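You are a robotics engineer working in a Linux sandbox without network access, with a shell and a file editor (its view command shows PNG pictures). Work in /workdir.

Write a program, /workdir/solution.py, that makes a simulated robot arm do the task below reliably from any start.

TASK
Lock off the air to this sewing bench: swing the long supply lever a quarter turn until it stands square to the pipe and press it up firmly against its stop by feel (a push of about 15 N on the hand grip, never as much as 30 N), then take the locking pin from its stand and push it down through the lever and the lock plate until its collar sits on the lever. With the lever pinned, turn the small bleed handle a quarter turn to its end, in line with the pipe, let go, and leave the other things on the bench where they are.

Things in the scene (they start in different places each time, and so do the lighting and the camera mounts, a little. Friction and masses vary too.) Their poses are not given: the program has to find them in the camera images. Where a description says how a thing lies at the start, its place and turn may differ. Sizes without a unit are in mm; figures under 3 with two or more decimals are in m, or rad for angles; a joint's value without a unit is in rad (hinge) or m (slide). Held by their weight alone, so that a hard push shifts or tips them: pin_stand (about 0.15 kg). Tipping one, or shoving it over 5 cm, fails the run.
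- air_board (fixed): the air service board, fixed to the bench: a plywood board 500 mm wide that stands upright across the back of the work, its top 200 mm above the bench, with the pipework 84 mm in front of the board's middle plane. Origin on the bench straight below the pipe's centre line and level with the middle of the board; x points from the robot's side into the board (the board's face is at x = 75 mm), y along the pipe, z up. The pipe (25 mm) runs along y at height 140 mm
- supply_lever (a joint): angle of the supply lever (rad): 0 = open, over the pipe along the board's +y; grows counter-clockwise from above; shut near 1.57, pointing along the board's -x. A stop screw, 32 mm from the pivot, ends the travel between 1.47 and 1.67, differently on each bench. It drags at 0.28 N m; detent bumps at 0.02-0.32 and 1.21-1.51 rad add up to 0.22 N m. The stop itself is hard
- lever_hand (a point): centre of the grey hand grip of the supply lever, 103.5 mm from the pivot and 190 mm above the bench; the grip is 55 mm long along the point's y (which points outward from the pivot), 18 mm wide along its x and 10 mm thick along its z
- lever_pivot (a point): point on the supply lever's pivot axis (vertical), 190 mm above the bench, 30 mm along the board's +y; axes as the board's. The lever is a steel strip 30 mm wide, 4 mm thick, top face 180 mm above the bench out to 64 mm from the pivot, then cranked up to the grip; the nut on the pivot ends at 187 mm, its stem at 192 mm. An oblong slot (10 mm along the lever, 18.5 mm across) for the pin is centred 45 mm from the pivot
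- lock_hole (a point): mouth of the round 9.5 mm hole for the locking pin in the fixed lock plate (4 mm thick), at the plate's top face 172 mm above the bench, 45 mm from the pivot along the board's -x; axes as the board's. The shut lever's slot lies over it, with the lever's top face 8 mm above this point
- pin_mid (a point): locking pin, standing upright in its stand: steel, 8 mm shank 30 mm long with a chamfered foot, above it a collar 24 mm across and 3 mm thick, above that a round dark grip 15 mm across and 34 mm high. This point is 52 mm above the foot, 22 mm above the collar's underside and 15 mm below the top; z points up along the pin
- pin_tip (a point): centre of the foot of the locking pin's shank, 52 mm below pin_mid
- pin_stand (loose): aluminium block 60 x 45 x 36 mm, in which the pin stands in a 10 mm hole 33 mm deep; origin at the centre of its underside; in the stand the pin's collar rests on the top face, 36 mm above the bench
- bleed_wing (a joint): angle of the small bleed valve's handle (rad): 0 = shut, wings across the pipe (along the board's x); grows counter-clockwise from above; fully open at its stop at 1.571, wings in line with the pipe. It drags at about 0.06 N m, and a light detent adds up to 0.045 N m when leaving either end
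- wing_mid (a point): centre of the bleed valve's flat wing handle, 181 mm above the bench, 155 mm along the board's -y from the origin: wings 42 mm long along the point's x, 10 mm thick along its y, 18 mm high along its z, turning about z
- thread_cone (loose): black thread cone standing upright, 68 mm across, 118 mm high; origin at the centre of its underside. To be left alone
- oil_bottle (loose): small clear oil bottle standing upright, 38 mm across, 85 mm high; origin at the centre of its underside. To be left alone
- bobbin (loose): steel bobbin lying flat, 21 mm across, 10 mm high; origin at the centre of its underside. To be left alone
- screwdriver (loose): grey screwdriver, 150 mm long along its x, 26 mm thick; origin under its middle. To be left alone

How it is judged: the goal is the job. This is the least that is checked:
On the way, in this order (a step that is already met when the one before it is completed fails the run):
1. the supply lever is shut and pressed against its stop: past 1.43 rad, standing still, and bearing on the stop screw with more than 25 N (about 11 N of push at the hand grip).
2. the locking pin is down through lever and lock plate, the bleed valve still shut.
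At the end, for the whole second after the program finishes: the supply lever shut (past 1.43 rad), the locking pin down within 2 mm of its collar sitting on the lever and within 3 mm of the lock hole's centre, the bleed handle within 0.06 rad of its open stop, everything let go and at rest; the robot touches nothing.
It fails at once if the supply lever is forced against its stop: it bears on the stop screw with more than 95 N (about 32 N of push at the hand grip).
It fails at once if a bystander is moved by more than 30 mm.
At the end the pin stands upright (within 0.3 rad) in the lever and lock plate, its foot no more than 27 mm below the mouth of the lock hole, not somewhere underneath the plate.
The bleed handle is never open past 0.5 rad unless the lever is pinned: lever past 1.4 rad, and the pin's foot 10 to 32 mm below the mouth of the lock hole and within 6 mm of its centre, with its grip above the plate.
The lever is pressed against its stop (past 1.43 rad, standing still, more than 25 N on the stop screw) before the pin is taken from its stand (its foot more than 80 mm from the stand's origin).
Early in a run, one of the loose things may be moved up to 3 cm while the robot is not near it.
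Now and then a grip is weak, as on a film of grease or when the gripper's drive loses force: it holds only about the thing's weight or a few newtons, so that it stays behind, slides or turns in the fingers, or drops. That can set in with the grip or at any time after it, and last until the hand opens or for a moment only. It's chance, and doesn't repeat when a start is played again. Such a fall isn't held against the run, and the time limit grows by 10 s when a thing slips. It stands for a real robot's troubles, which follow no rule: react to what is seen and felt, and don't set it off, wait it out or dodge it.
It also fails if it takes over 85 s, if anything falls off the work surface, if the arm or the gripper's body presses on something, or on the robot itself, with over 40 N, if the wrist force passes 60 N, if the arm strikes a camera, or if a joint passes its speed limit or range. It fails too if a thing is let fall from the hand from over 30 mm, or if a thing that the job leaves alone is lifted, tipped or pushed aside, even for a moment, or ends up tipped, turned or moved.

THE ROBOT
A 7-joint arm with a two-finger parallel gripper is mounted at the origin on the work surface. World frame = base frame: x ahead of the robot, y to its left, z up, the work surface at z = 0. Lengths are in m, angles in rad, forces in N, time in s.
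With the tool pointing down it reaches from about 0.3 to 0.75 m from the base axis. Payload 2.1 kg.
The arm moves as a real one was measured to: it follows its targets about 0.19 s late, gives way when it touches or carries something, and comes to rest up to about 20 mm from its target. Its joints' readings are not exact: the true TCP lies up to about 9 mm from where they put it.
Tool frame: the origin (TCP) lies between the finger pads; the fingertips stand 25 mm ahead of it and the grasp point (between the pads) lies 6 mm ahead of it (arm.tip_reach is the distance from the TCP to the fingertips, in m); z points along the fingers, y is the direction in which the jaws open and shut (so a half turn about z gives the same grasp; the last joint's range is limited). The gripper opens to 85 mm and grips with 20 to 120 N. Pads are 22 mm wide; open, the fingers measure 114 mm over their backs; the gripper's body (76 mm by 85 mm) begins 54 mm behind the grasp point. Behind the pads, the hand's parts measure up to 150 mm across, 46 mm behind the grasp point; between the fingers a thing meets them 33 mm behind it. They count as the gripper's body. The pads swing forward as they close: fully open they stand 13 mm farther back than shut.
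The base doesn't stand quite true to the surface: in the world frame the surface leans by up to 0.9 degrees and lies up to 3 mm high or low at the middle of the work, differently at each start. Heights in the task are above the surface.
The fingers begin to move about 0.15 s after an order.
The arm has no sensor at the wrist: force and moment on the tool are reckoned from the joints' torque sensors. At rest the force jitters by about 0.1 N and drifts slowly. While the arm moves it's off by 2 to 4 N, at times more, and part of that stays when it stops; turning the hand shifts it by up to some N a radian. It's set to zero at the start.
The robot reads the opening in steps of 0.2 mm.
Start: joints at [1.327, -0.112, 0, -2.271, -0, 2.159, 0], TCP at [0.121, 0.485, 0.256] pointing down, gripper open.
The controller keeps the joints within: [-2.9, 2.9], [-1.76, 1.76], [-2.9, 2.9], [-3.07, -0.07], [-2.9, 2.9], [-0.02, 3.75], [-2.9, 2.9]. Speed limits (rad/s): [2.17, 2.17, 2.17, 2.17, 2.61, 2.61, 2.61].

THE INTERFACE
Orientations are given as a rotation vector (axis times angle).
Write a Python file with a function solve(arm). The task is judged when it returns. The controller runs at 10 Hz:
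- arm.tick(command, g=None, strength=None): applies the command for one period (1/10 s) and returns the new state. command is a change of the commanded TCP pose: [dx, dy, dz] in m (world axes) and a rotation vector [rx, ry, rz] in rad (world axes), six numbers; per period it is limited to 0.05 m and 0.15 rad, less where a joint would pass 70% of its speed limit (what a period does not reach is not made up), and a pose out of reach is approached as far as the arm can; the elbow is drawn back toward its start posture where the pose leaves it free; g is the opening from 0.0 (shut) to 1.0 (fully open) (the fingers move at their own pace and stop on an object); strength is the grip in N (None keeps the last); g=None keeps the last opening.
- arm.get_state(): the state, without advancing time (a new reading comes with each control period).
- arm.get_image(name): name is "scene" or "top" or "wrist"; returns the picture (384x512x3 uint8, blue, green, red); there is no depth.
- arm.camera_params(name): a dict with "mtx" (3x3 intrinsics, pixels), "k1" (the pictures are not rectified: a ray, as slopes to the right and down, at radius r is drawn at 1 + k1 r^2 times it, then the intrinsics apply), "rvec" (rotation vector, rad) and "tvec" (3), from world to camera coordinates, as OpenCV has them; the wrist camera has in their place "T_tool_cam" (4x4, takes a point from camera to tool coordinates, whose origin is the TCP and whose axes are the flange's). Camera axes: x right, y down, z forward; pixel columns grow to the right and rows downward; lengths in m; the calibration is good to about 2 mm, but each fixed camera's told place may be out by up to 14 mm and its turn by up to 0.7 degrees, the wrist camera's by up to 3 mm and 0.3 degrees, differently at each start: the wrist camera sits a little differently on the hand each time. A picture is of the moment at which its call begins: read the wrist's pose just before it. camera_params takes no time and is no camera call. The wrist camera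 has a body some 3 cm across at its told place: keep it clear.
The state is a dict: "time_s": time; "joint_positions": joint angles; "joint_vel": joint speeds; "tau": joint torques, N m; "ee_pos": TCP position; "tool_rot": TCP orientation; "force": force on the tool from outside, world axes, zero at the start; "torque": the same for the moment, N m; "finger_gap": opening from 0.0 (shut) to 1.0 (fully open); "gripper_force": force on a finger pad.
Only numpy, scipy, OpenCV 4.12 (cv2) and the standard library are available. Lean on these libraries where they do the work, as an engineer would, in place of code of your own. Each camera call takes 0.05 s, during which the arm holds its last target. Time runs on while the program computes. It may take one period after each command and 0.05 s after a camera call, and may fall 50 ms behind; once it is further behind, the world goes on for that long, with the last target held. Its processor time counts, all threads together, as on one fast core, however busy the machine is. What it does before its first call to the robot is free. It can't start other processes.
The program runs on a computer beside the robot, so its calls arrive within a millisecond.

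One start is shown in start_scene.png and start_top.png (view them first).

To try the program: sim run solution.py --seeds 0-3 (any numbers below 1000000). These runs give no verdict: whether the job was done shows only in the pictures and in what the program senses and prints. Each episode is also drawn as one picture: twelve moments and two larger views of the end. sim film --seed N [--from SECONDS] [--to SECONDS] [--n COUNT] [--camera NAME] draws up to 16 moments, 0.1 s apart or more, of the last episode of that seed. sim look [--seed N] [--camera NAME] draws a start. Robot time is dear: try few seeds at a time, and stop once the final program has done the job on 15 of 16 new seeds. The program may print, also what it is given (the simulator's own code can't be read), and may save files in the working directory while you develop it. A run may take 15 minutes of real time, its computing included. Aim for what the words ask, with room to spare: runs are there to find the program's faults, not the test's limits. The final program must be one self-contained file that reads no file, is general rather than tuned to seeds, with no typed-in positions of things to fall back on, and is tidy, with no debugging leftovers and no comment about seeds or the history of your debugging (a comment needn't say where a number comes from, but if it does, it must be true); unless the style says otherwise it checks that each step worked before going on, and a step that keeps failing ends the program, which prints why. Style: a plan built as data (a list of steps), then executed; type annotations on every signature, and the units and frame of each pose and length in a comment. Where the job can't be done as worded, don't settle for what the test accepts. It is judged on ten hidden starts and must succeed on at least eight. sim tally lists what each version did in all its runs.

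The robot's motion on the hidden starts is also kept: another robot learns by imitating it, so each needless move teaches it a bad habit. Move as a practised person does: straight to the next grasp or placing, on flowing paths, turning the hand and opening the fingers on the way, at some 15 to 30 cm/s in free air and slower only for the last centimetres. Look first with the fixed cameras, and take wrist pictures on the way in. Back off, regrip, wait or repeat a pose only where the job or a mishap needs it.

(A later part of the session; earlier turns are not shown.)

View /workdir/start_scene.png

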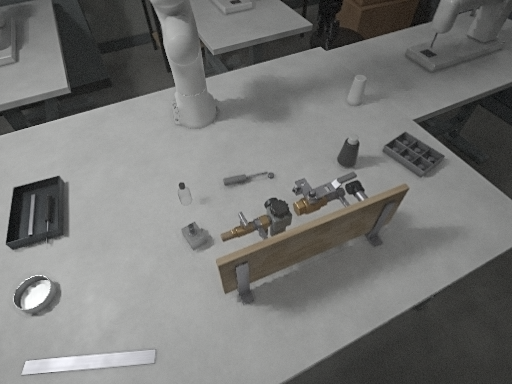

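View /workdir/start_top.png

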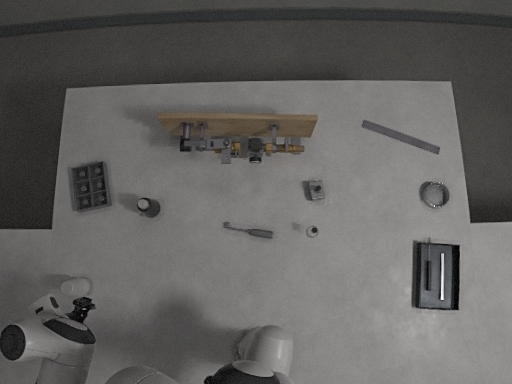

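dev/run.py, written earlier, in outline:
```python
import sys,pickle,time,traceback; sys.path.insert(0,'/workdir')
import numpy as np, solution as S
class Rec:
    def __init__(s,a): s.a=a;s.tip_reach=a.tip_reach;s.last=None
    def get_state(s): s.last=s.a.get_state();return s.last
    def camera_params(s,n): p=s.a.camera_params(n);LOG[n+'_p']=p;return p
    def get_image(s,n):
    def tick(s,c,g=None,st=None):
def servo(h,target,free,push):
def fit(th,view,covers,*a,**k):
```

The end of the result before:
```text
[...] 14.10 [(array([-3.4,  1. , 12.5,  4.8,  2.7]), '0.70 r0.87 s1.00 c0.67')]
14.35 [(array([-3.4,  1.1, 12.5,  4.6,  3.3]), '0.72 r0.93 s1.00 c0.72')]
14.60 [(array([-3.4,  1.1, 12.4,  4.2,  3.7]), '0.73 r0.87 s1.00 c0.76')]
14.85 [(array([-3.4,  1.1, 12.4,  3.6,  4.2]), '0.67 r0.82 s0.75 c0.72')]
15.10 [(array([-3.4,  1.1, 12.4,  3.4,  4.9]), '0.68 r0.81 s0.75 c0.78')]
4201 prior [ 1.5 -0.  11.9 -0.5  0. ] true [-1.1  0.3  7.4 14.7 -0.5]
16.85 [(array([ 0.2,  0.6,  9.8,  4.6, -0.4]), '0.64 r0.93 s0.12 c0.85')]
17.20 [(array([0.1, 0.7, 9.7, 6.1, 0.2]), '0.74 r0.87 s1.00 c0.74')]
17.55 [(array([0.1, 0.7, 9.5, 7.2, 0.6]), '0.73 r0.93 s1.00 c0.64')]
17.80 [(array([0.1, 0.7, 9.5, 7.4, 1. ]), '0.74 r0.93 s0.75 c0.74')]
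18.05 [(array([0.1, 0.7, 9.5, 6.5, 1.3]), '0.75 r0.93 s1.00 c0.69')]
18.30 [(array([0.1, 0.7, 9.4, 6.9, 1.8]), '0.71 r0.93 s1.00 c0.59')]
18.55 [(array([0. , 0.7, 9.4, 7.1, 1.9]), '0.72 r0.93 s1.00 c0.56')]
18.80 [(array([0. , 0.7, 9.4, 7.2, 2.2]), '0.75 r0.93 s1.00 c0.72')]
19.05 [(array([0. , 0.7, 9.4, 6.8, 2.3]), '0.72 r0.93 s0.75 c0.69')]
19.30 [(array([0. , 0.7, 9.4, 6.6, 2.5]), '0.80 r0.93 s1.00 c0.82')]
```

```bash
cd /workdir && cat > dev/err.py <<'E'
import sys; sys.path.insert(0,'/workdir/dev')
import run as W
from run import S,np
S.PROBES=S.PROBES+[0.003,0.001]
solve=W.solve
E
sim run dev/run.py --seeds 46; sim run dev/err.py --seeds 49
```

```text
seed 46: ran (25.25 s)
  peaks (forces smoothed over 0.04 s; joint_speed as a share of its limit): {'wrist_N': 16.57, 'joint_speed': 0.53}
  printed:
    lever pressed against its stop at 1.66 rad with 16 N
    pin seated
    bleed handle at 1.57 rad, its stop felt
    /workdir/data/r_22367153.pkl
seed 46 drawn, picture: /workdir/pics/film_21_46.png
1 run
seed 49: ran (34.65 s)
  peaks (forces smoothed over 0.04 s; joint_speed as a share of its limit): {'wrist_N': 19.73, 'joint_speed': 0.52}
  printed:
    lever pressed against its stop at 1.67 rad with 18 N
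    the pin's foot caught 31 mm above its seat
    the pin's foot caught 31 mm above its seat
    pin seated
    bleed handle at 1.58 rad, its stop felt
    /workdir/data/r_22372112.pkl
seed 49 drawn, picture: /workdir/pics/film_22_49.png
1 run
```

View /workdir/pics/film_21_46.png

```bash
cd /workdir/dev && export OMP_NUM_THREADS=1; python3 show.py 2112 t 13 30 | grep -E "insert|confir" | cut -c1-150;  python3 show.py 7153 t 13 30 | grep -E "insert" | cut -c1-150; sim tally | tail -3
```

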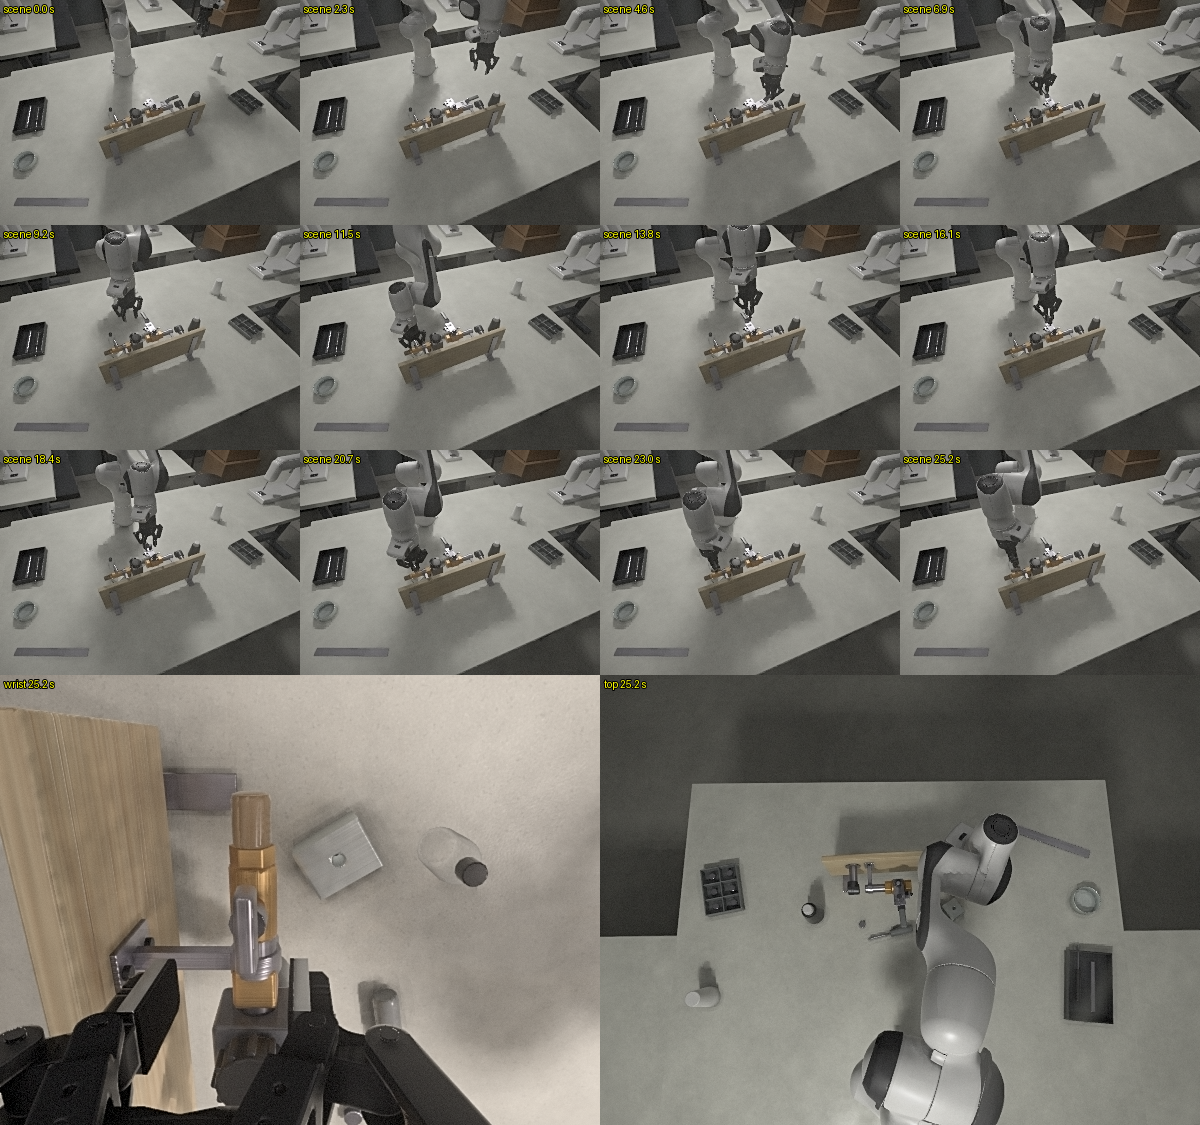

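```text
17.00 insert [543.9 126.1 263.8] [0.049 0.002 0.002] [ 1.6  1.3 -7.4 -1.3] [-0.1  1.4 -0. ] 0.03 g13.2 49 p0.0
17.15 insert [544.5 127.2 256.7] [0.046 0.004 0.002] [ 2.2  0.4 -2.5  1. ] [ 0.4  1.8 -1. ] -0.17 g13.2 49 p0.0
17.25 insert [545.  128.4 254.2] [0.047 0.004 0.003] [ 2.3 -0.5 -0.5  0.8] [ 0.9  1.7 -1.5] -0.23 g13.2 49 p0.0
17.40 insert [546.  128.5 252.4] [0.047 0.003 0.002] [ 1.7 -0.2  1.   0.3] [ 0.9  1.7 -0.4] -0.19 g13.2 49 p0.0
17.50 insert [546.1 128.  252.1] [0.046 0.003 0.002] [1.5 0.3 1.3 1.2] [ 0.5  2.4 -0.6] -0.20 g13.2 49 p0.0
17.65 insert [546.5 128.1 252.5] [0.046 0.002 0.001] [1.  0.4 0.9 1.4] [ 0.1  2.4 -0.5] -0.07 g13.2 49 p0.0
17.75 insert [546.7 128.3 252.7] [0.047 0.002 0.001] [0.8 0.2 0.7 1.1] [ 0.1  2.4 -0.7] -0.04 g13.2 49 p0.0
17.90 insert [547.  127.8 252.8] [ 0.046  0.001 -0.   ] [ 0.4  0.7 -0.2  2.2] [ 0.4  2.3 -1.4] -0.11 g13.2 49 p0.0
18.00 insert [547.1 127.3 252.7] [ 0.045  0.001 -0.001] [ 0.3  1.2 -1.1  3.1] [ 0.5  2.6 -0.8] -0.17 g13.2 49 p0.0
18.10 insert [547.2 127.1 252.2] [ 0.045  0.002 -0.001] [ 0.2  1.4 -2.3  3.5] [ 0.5  2.5 -1. ] -0.15 g13.2 49 p0.0
18.20 insert [547.3 127.3 250.8] [ 0.045  0.001 -0.001] [ 0.1  1.2 -2.8  3.3] [-0.3  1.9  0.4] -0.03 g13.2 49 p0.0
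18.30 insert [547.9 127.5 250.7] [ 0.045 -0.001 -0.001] [-0.4  1.1 -4.9  3.1] [-1.   1.6  3.4] 0.03 g13.2 49 p0.0
18.40 insert [548.2 127.6 250.7] [ 0.045 -0.002 -0.001] [-1.2  0.8 -7.1  2.8] [-0.4  1.6  3.9] -0.10 g13.2 49 p3.0
18.50 insert [548.1 127.6 250.5] [ 0.046 -0.002 -0.002] [-1.4  0.3 -9.1  2.6] [-0.5  1.6  6.9] -0.04 g13.2 49 p3.0
18.60 insert [548.4 127.1 250.4] [ 0.045 -0.003 -0.002] [ -1.6   0.1 -10.7   3.5] [-1.8  2.5  7.4] 0.11 g13.2 49 p3.0
18.70 insert [549.7 125.6 250.6] [ 0.042 -0.007 -0.002] [ -2.4   1.3 -11.9   6.4] [-0.7  2.7  6.1] -0.10 g13.2 49 p3.0
18.80 insert [551.4 123.8 250.7] [ 0.04  -0.012 -0.002] [ -2.9   3.4 -12.6   8.4] [-0.2  2.1  5.2] -0.16 g13.2 49 p3.0
18.90 insert [552.2 123.8 250.7] [ 0.04  -0.015 -0.002] [ -3.1   4.6 -12.9   8.5] [-0.5 -0.1  5.2] -0.05 g13.2 49 p3.0
19.00 insert [552.4 125.7 250.7] [ 0.043 -0.017 -0.002] [ -3.9   4.2 -13.3   5.3] [-0.4 -0.6  6.4] 0.09 g13.2 49 p3.0
19.10 insert [551.8 128.9 250.7] [ 0.049 -0.018 -0.002] [ -4.9   1.8 -13.6  -0.4] [1.2 0.  6.3] -0.23 g13.2 50 p3.0
19.20 insert [551.2 131.2 250.6] [ 0.053 -0.018 -0.002] [ -6.1  -1.  -13.9  -4.8] [1.  0.3 8.3] -0.19 g13.2 50 p3.0
19.30 insert [551.1 131.1 250.6] [ 0.052 -0.017 -0.001] [ -7.1  -2.5 -13.9  -3.5] [1.2 3.1 9.1] -0.22 g13.2 50 p3.0
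19.40 insert [551.1 130.2 250.6] [ 0.047 -0.018  0.002] [ -6.6  -3.4 -13.9   1.7] [1.  4.2 8.3] -0.26 g13.2 50 p3.0
19.50 insert [551.6 127.6 250.6] [ 0.043 -0.018  0.001] [ -5.3  -1.9 -13.8   4.8] [0.4 3.7 8.8] -0.23 g13.2 50 p3.0
19.60 insert [552.5 125.  250.7] [ 0.043 -0.02   0.001] [ -4.3   1.2 -13.9   5.3] [-0.7  1.7  6.4] 0.04 g13.2 49 p3.0
19.70 insert [552.8 124.5 250.7] [ 0.042 -0.02   0.001] [ -3.5   3.6 -13.9   6.1] [-1.2  2.   6.3] 0.08 g13.2 49 p3.0
19.80 insert [552.5 125.8 250.7] [ 0.044 -0.02   0.001] [ -3.8   4.5 -13.9   3.7] [0.7 1.  6.1] -0.13 g13.2 50 p3.0
19.90 insert [551.9 128.7 250.7] [ 0.05 -0.02  0.  ] [ -5.3   2.8 -13.9  -1.4] [ 0.6 -0.2  7.9] -0.10 g13.2 50 p3.0
20.00 insert [551.2 131.6 250.6] [ 0.052 -0.02   0.   ] [ -7.   -0.7 -14.   -4. ] [ 1.3  0.5 10. ] -0.28 g13.2 50 p3.0
20.10 insert [551.  131.8 250.7] [ 0.052 -0.02   0.   ] [-1.2 -1.   1.2 -1.2] [1.8 2.2 6.7] -0.29 g13.2 49 p0.0
20.25 insert [551.1 130.3 251.1] [ 0.049 -0.02   0.   ] [-2.5 -0.6  2.7  0.4] [ 1.5  1.9 -0. ] -0.35 g13.2 49 p0.0
20.35 insert [550.3 128.5 251.2] [ 0.048 -0.015 -0.001] [-2.3  0.5  3.9  1.2] [0.5 2.4 0.8] -0.17 g13.2 49 p0.0
20.50 insert [548.7 127.  252.8] [ 0.047 -0.007 -0.001] [-0.5  1.7  3.   2.2] [-0.1  1.2 -0.8] -0.02 g13.2 49 p0.0
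20.60 insert [548.5 127.2 254.1] [ 0.046 -0.004 -0.   ] [-0.1  1.5  1.8  2.7] [ 0.8  0.9 -1.5] -0.17 g13.2 49 p0.0
20.75 insert [548.5 127.4 255.4] [ 0.046 -0.002 -0.   ] [0.3 1.3 0.5 3.2] [ 0.3  1.5 -1.1] -0.08 g13.2 49 p0.0
20.85 insert [548.6 127.7 255.7] [ 0.047 -0.002 -0.   ] [0.5 1.  0.3 1.9] [-0.1  1.8 -0.8] -0.04 g13.2 49 p0.0
21.00 insert [548.8 128.2 255.6] [ 0.05  -0.002 -0.   ] [ 0.5  0.5  0.4 -0.5] [-0.   2.  -0.4] -0.03 g13.2 49 p0.0
21.10 insert [549.  127.8 255.4] [ 0.049 -0.001 -0.001] [0.4 0.8 0.6 0.3] [ 0.6  1.5 -0.9] -0.15 g13.2 49 p0.0
21.25 insert [549.4 126.9 255.3] [ 0.046  0.    -0.   ] [0.1 1.7 0.7 2.9] [ 0.9  1.2 -1.2] -0.24 g13.2 49 p0.0
21.35 insert [549.5 126.7 255.4] [ 0.046  0.    -0.   ] [-0.   1.9  0.6  3.4] [ 1.3  1.7 -1.4] -0.35 g13.2 49 p0.0
21.50 insert [549.3 127.9 255.4] [ 0.048  0.    -0.001] [0.3 0.7 0.6 1.4] [ 0.7  1.9 -1.5] -0.21 g13.2 49 p0.0
21.60 insert [549.1 128.6 255.4] [ 0.049  0.    -0.001] [ 0.5 -0.1  0.5 -0. ] [ 0.8  1.5 -1.3] -0.24 g13.2 49 p0.0
21.75 insert [549.3 128.  255.4] [ 0.049  0.    -0.001] [ 0.4  0.6 -0.2  0.9] [ 1.4  0.2 -0.2] -0.31 g13.2 49 p0.0
21.85 insert [549.5 127.1 255.3] [ 0.047  0.    -0.001] [ 0.3  1.5 -1.2  2.3] [0.1 1.1 0.2] -0.07 g13.2 49 p0.0
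21.95 insert [549.6 126.7 254.7] [ 0.047  0.001 -0.001] [ 0.2  1.9 -2.2  3. ] [-0.6  0.8 -0.7] 0.10 g13.2 49 p0.0
22.05 insert [549.8 127.1 253.1] [ 0.047  0.    -0.001] [ 0.1  1.4 -2.6  2.3] [ 0.4  1.2 -0.8] -0.14 g13.2 49 p0.0
22.15 insert [549.7 127.8 251. ] [ 0.048  0.    -0.001] [ 0.2  0.8 -2.6  1.1] [-0.1  3.3 -1.4] -0.09 g13.2 49 p0.0
22.25 insert [550.4 128.  250.9] [ 0.048 -0.002 -0.001] [-0.4  0.6 -4.7  1.1] [0.1 2.4 1.9] -0.18 g13.2 49 p0.0
22.35 insert [550.7 128.  250.8] [ 0.048 -0.004 -0.001] [-0.7  0.6 -6.9  1.2] [-0.2  2.7  3.3] -0.17 g13.2 49 p0.0
22.45 insert [550.9 128.1 250.8] [ 0.048 -0.005 -0.001] [-1.2  1.  -9.   1.1] [-0.6  1.5  4.5] -0.11 g13.2 49 p3.0
22.55 insert [551.1 129.3 250.7] [ 0.05  -0.007 -0.   ] [ -2.   -0.  -11.   -0.9] [0.2 0.1 6.2] -0.10 g13.2 49 p3.0
22.65 insert [551.1 131.  250.7] [ 0.053 -0.009  0.   ] [ -2.6  -2.  -12.5  -3.8] [0.1 1.5 7.7] -0.12 g13.2 50 p3.0
22.75 insert [551.3 130.6 250.6] [ 0.053 -0.009 -0.   ] [ -3.2  -2.2 -13.4  -3.1] [-0.8  4.   9.5] -0.14 g13.2 50 p3.0
22.85 insert [552.  129.4 250.6] [ 0.05  -0.011  0.   ] [ -3.5  -2.4 -13.7  -0.9] [-1.3  3.4  8.5] 0.01 g13.2 50 p3.0
22.95 insert [553.4 126.9 250.7] [ 0.046 -0.014  0.   ] [ -3.7  -0.4 -13.8   3.9] [-1.3  2.9  7.5] 0.02 g13.2 50 p3.0
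23.05 insert [554.7 124.8 250.7] [ 0.041 -0.018  0.001] [ -3.8   2.2 -13.8   8.1] [-0.3  2.9  6.3] -0.15 g13.2 49 p3.0
23.15 insert [554.9 124.9 250.7] [ 0.042 -0.019  0.001] [ -3.5   3.5 -13.8   7.8] [0.  1.4 5.8] -0.16 g13.2 49 p3.0
23.25 insert [554.7 126.9 250.7] [ 0.045 -0.02   0.001] [ -4.    3.2 -13.8   4.5] [0.  0.2 5.6] 0.01 g13.2 49 p3.0
23.35 insert [554.  130.2 250.7] [ 0.051 -0.02   0.001] [ -5.    0.5 -13.9  -1.6] [-0.  -0.4  7.4] 0.07 g13.2 50 p3.0
23.45 insert [553.4 132.5 250.7] [ 0.055 -0.02   0.001] [ -6.3  -2.4 -13.8  -5.7] [0.5 0.5 9. ] -0.11 g13.2 50 p3.0
23.55 insert [553.3 132.1 250.6] [ 0.054 -0.02   0.001] [ -7.1  -3.8 -13.8  -4.8] [1.5 2.9 9.2] -0.29 g13.2 50 p3.0
23.65 insert [553.2 130.5 250.7] [ 0.052 -0.02   0.001] [ -6.3  -4.3 -13.8  -2.1] [-0.   4.4  9. ] -0.08 g13.2 50 p3.0
23.75 insert [553.8 127.4 250.7] [ 0.046 -0.02   0.001] [ -4.9  -2.  -13.8   3.2] [-0.7  4.3  8.2] -0.04 g13.2 50 p3.0
23.85 insert [554.7 124.6 250.7] [ 0.044 -0.022  0.   ] [ -3.6   1.6 -13.8   5. ] [0.6 2.3 5.5] -0.25 g13.2 49 p3.0
23.95 insert [554.8 124.4 250.7] [ 0.044 -0.022  0.   ] [ -2.8   4.  -13.8   5. ] [0.1 1.2 6.1] -0.10 g13.2 49 p3.0
24.05 insert [554.5 125.6 250.7] [ 0.047 -0.022  0.   ] [ -3.4   5.1 -13.8   2.8] [ 0.2 -0.1  6.4] -0.01 g13.2 49 p3.0
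24.15 insert [553.8 128.7 250.7] [ 0.052 -0.022  0.   ] [-0.9 -2.4  1.3 -4.4] [0.8 0.4 8.2] -0.19 g13.2 50 p0.0
24.30 insert [553.6 129.  251.2] [ 0.052 -0.022  0.   ] [-5.  -1.5  2.7 -3. ] [ 0.2  1.6 -0.3] -0.05 g13.2 49 p0.0
24.40 insert [552.3 126.9 251.3] [ 0.048 -0.016 -0.   ] [-6.6  1.3  3.8  1.3] [ 1.1  1.6 -1.4] -0.26 g13.2 49 p0.0
24.55 insert [548.9 126.7 253.3] [ 0.046 -0.006  0.001] [-5.9  1.9  2.4  4.2] [ 0.3  0.3 -1.4] -0.08 g13.2 49 p0.0
24.65 insert [547.2 127.5 254.9] [ 0.047 -0.004  0.002] [-3.9  1.1  0.7  3.3] [-0.   1.  -0.4] 0.00 g13.2 49 p0.0
24.80 insert [544.7 130.2 256.2] [ 0.052 -0.003  0.001] [-0.9 -1.8 -0.4 -2.3] [-0.3  1.9 -0.3] 0.03 g13.2 49 p0.0
24.90 insert [544.  130.9 256.2] [ 0.054 -0.003  0.001] [ 0.  -2.4 -0.4 -3.7] [ 0.3  0.7 -1.3] -0.15 g13.2 49 p0.0
25.05 insert [544.  129.8 256.1] [ 0.052 -0.002  0.001] [ 0.2 -1.4 -0.2 -1.9] [ 0.2  1.5 -1.1] -0.10 g13.2 49 p0.0
25.15 insert [544. 129. 256.] [ 0.051 -0.001  0.001] [ 0.4 -0.6 -0.1 -0.5] [ 0.1  2.2 -1.1] -0.10 g13.2 49 p0.0
25.30 insert [544.  128.6 255.9] [ 0.05  -0.001  0.   ] [ 0.6 -0.2 -0.   0.3] [-0.5  1.8 -0.7] 0.05 g13.2 49 p0.0
25.40 insert [544.  128.6 255.8] [ 0.05 -0.    0.  ] [ 0.6 -0.2 -0.5  0.3] [-0.2  2.2 -0.1] -0.01 g13.2 49 p0.0
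25.50 insert [543.9 128.5 255.5] [0.05 0.   0.  ] [ 0.7 -0.2 -1.3  0.3] [ 0.1  2.  -0.1] -0.07 g13.2 49 p0.0
25.60 insert [543.8 128.5 254.8] [0.05  0.001 0.   ] [ 0.9 -0.2 -2.2  0.3] [ 0.8  2.  -1.1] -0.22 g13.2 49 p0.0
25.70 insert [544.  128.6 253.6] [0.05  0.002 0.   ] [ 0.8 -0.2 -3.3  0.3] [ 0.6  1.4 -1.9] -0.16 g13.2 49 p0.0
25.80 insert [544.3 128.6 251.7] [0.05  0.001 0.   ] [ 0.6 -0.3 -3.5  0.3] [-0.2  1.3 -1.1] 0.02 g13.2 49 p0.0
25.90 insert [544.3 128.7 249.2] [0.05  0.001 0.   ] [ 0.7 -0.3 -3.2  0.3] [ 1.1  1.7 -0.7] -0.27 g13.2 49 p0.0
26.00 insert [544.2 128.6 246.7] [0.05  0.001 0.   ] [ 0.9 -0.3 -2.9  0.3] [ 0.7  2.6 -0.2] -0.24 g13.2 49 p0.0
26.10 insert [544.2 128.7 244.4] [0.05  0.001 0.001] [ 0.9 -0.3 -2.8  0.3] [ 0.4  2.8 -0.6] -0.16 g13.2 49 p0.0
26.20 insert [544.3 128.7 242.2] [0.05  0.001 0.001] [ 0.9 -0.4 -2.8  0.3] [-0.7  2.4 -1. ] 0.08 g13.2 49 p0.0
26.30 insert [544.3 128.6 240. ] [0.05  0.001 0.001] [ 0.9 -0.3 -2.8  0.5] [ 0.8  1.5 -0.1] -0.23 g13.2 49 p0.0
26.40 insert [544.4 128.4 237.8] [0.049 0.001 0.001] [ 0.9 -0.2 -2.8  0.8] [ 0.  2. -0.] -0.02 g13.2 49 p0.0
26.50 insert [544.5 128.5 235.7] [0.049 0.001 0.001] [ 0.9 -0.2 -3.3  0.8] [ 0.4  2.5 -0.7] -0.16 g13.2 49 p0.0
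26.60 insert [544.5 128.5 233.6] [0.049 0.001 0.001] [ 0.9 -0.3 -4.4  0.8] [ 0.8  1.3 -0.8] -0.24 g13.2 49 p0.0
26.70 insert [544.5 128.5 231.5] [0.049 0.002 0.001] [ 1.  -0.3 -5.8  0.8] [0.3 1.3 0.2] -0.16 g13.2 49 p0.0
26.80 insert [544.4 128.4 228.6] [0.049 0.002 0.001] [ 1.2 -0.2 -6.5  0.9] [ 0.3  1.6 -0.8] -0.09 g13.2 49 p0.0
26.90 insert [544.2 128.3 225.1] [0.049 0.002 0.001] [ 1.5 -0.2 -6.2  1. ] [ 1.   1.6 -1.2] -0.27 g13.2 49 p0.0
27.00 insert [544.2 128.3 221.5] [0.049 0.002 0.001] [ 1.5 -0.2 -5.8  1.1] [-0.3  1.7 -0.7] -0.03 g13.2 49 p0.0
27.10 insert [544.4 128.3 221. ] [0.049 0.001 0.001] [ 1.4 -0.2 -8.3  1.2] [-1.9  1.7  3.4] -0.07 g13.2 49 p0.0
27.20 insert [544.4 128.3 220.9] [0.049 0.001 0.001] [  1.5  -0.2 -10.9   1.2] [-2.5  1.3  5.6] -0.06 g13.2 49 p0.0
27.30 insert [544.4 128.3 220.9] [0.049 0.001 0.001] [ 0.  -0.   0.1 -0. ] [-3.1  1.3  7.7] -0.08 g13.2 49 p0.0
27.40 insert [544.4 128.3 221. ] [0.049 0.001 0.001] [-0.  -0.  -0.1 -0. ] [-0.3  1.5 -1.3] -0.07 g19.3 0 p0.0
27.50 insert [544.5 128.2 221. ] [0.049 0.001 0.001] [-0.   0.  -0.1  0.1] [-0.   2.  -0.5] -0.06 g34.1 0 p0.0
27.60 insert [544.5 128.2 221. ] [0.049 0.001 0.001] [-0.   0.1 -0.1  0.2] [-0.1  2.1 -0.7] -0.03 g39.9 0 p0.0
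27.70 confir [544.5 128.2 221. ] [0.049 0.001 0.001] [-0.1  0.1  3.5  0.2] [-0.2  2.2 -0.7] -0.01 g39.9 0 p0.0
27.85 confir [545.3 128.2 222.3] [ 0.048 -0.001  0.001] [-0.9  0.1 15.2  0.5] [ 0.4  2.3 -1.8] -0.15 g39.9 0 p0.0
27.95 confir [545.8 127.9 226.5] [0.048 0.    0.001] [-1.3  0.3 21.6  1.1] [ 0.5  1.3 -1.2] -0.15 g39.9 0 p0.0
14.00 insert [472.6   2.5 265.2] [ 0.055 -0.197 -0.001] [  4.   -0.7 -10.5  -2. ] [2.1 0.7 0.9] 0.07 g13.2 49 p0.0
14.10 insert [473.4   0.6 260.1] [ 0.051 -0.199 -0.   ] [ 3.6  1.4 -7.8  1.2] [ 1.3 -1.2  0.9] -0.05 g13.2 49 p0.0
14.25 insert [474.3   0.6 252.5] [ 0.05  -0.197  0.001] [ 2.8  1.9 -1.8  1.9] [2.4 0.3 0.7] 0.06 g13.2 49 p0.0
14.35 insert [475.1   2.1 250.1] [ 0.051 -0.196  0.   ] [2.  0.5 0.6 0.6] [ 3.8 -0.2  0.4] 0.03 g13.2 49 p0.0
14.50 insert [475.9   4.  249.8] [ 0.052 -0.199 -0.   ] [ 1.2 -1.   1.  -0.1] [ 1.6 -0.1  0.6] -0.01 g13.2 49 p0.0
14.60 insert [475.9   3.4 249.9] [ 0.053 -0.199 -0.   ] [ 1.2 -0.3  0.9 -0.6] [ 1.2 -0.9  0.1] -0.03 g13.2 49 p0.0
14.75 insert [476.1   2.3 250.2] [ 0.05  -0.2    0.001] [1.  1.  0.6 1.8] [1.8 0.3 0.5] 0.05 g13.2 49 p0.0
14.85 insert [476.5   2.3 250.4] [ 0.05  -0.202  0.002] [0.7 1.  0.4 2. ] [ 1.7 -0.5  0.3] -0.01 g13.2 49 p0.0
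15.00 insert [476.8   3.6 250.7] [ 0.052 -0.203  0.001] [ 0.2 -0.3  0.2  0.4] [ 2.2 -0.3  0.1] 0.00 g13.2 49 p0.0
15.10 insert [476.9   4.2 250.7] [ 0.052 -0.203  0.001] [ 0.1 -0.9 -0.5  0.2] [ 2.1 -0.8 -0.1] -0.03 g13.2 49 p0.0
15.20 insert [476.8   3.6 250.4] [ 0.053 -0.204  0.001] [ 0.2 -0.3 -1.2 -0.1] [ 2.4  0.1 -0.9] 0.03 g13.2 49 p0.0
15.30 insert [476.4   2.7 249.4] [ 0.052 -0.205  0.001] [ 0.5  0.6 -1.9  0.8] [2.2 0.4 0.4] 0.05 g13.2 49 p0.0
15.40 insert [476.    2.4 248.1] [ 0.051 -0.206  0.001] [ 0.9  0.9 -2.8  1. ] [ 1.7 -0.   0.7] 0.02 g13.2 49 p0.0
15.50 insert [475.9   2.6 246.6] [ 0.051 -0.206  0.   ] [ 1.   0.6 -3.5  1. ] [ 1.5 -0.2  1. ] 0.02 g13.2 49 p0.0
15.60 insert [476.1   3.  244.5] [ 0.051 -0.206 -0.   ] [ 0.8  0.1 -3.7  1.1] [1.9 0.5 0.3] 0.07 g13.2 49 p0.0
15.70 insert [476.1   3.1 242. ] [ 0.051 -0.206  0.   ] [ 0.8  0.  -3.4  1. ] [ 1.  -0.1  1. ] 0.01 g13.2 49 p0.0
15.80 insert [476.    2.8 239.5] [ 0.051 -0.206  0.001] [ 0.9  0.3 -3.   1.3] [0.9 0.5 1.3] 0.04 g13.2 49 p0.0
15.90 insert [476.7   2.5 238.2] [ 0.051 -0.208  0.001] [ 0.3  0.5 -3.9  1.2] [ 2.1 -0.2  3. ] 0.01 g13.2 49 p0.0
16.00 insert [477.    2.6 238.2] [ 0.052 -0.21   0.   ] [-0.1  0.3 -6.2  0.1] [0.5 0.  4.3] 0.02 g13.2 49 p0.0
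16.10 insert [477.    2.6 238.2] [ 0.052 -0.21   0.001] [-0.6  0.5 -8.3  0. ] [ 0.6 -0.5  5. ] -0.00 g13.2 49 p3.0
16.20 insert [477.    2.8 237.9] [ 0.053 -0.211  0.002] [ -1.2   0.1 -10.3  -0.1] [-0.4 -1.2  8.7] -0.05 g13.2 50 p3.0
16.30 insert [477.    2.6 237.7] [ 0.053 -0.212  0.002] [ -1.6  -0.3 -11.8  -0.3] [-1.3  0.9 10.8] 0.10 g13.2 50 p3.0
16.40 insert [477.1   2.2 237.7] [ 0.052 -0.213  0.003] [ -1.6  -0.7 -12.8   0.8] [-2.2  3.3 10.8] 0.25 g13.2 50 p3.0
16.50 insert [477.3   2.1 237.8] [ 0.051 -0.214  0.004] [ -0.6  -1.3 -13.4   1.5] [-3.1  3.7 10.5] 0.26 g13.2 50 p3.0
16.60 insert [477.4   2.2 237.9] [ 0.051 -0.215  0.004] [  0.6  -1.  -13.5   1.7] [-3.3  2.3  8.7] 0.19 g13.2 50 p3.0
16.70 insert [477.4   2.4 237.9] [ 0.052 -0.215  0.004] [  1.2  -0.  -13.5  -0. ] [-3.5  0.8  8.8] 0.09 g13.2 50 p3.0
16.80 insert [477.4   2.9 237.9] [ 0.055 -0.215  0.001] [  0.8   1.  -13.6  -2.3] [-3.  -1.5  8.3] -0.04 g13.2 50 p3.0
16.90 insert [477.2   3.4 237.7] [ 0.055 -0.214 -0.002] [ -0.6   1.4 -13.5  -2.8] [-2.4 -2.6 10. ] -0.11 g13.2 50 p3.0
17.00 insert [476.4   3.9 236.5] [ 0.055 -0.212 -0.002] [ -1.4   0.6 -12.3  -2.7] [ 2.5 -1.1  1.6] -0.03 g13.2 49 p3.0
17.10 insert [474.3   4.3 230.6] [ 0.056 -0.21  -0.   ] [ 0.3 -0.5 -6.8 -3.2] [5.1 1.6 1. ] 0.09 g13.2 49 p0.0
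17.20 insert [474.7   4.1 226.7] [ 0.055 -0.211  0.   ] [ 0.2 -1.2 -4.3 -2.3] [2.5 2.2 1.1] 0.12 g13.2 49 p0.0
17.30 insert [474.8   4.2 225.1] [ 0.055 -0.208  0.001] [ 1.  -1.8 -5.1 -2.4] [2.8 2.  1.2] 0.11 g13.2 49 p0.0
17.40 insert [475.2   3.9 224.2] [ 0.054 -0.208  0.002] [ 1.7 -1.4 -7.5 -1.4] [1.  1.4 0.2] 0.07 g13.2 49 p0.0
17.50 insert [475.8   3.7 222.2] [ 0.053 -0.208  0.003] [ 1.2 -1.3 -8.6 -0.5] [2.5 1.2 0.8] 0.09 g13.2 49 p0.0
17.60 insert [476.    3.7 218.7] [ 0.053 -0.206  0.003] [ 1.1 -1.5 -7.7 -0.4] [1.7 1.4 0.5] 0.09 g13.2 49 p0.0
17.70 insert [476.8   4.1 218.3] [ 0.054 -0.209  0.003] [ 0.4 -1.9 -9.7 -1.6] [-1.8  1.3  6.6] 0.10 g13.2 49 p0.0
17.80 insert [476.8   4.1 218.3] [ 0.054 -0.209  0.003] [-0.   0.   0.   0.2] [-2.1  1.7  7.7] 0.13 g13.2 49 p0.0
17.90 insert [476.8   4.1 218.4] [ 0.054 -0.21   0.004] [-0.  -0.  -0.1  0.4] [0.3 0.4 0.6] 0.02 g19.1 0 p0.0
18.00 insert [476.8   3.9 218.4] [ 0.053 -0.21   0.004] [-0.   0.2 -0.1  1.1] [1.8 0.8 1.3] 0.06 g33.8 0 p0.0
18.10 insert [476.9   3.7 218.4] [ 0.052 -0.21   0.005] [-0.   0.3 -0.1  1.6] [1.4 0.2 0.4] 0.02 g39.9 0 p0.0
version 8, dev/drop.py: 1 runs, on seeds 48; peak wrist force 16 N, highest fall 131 mm, largest shift of a thing to be left alone 1 mm
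version 9, dev/err.py: 1 runs, on seeds 49; peak wrist force 20 N, highest fall 0 mm, largest shift of a thing to be left alone 1 mm
The program as it stands hasn't run.
```

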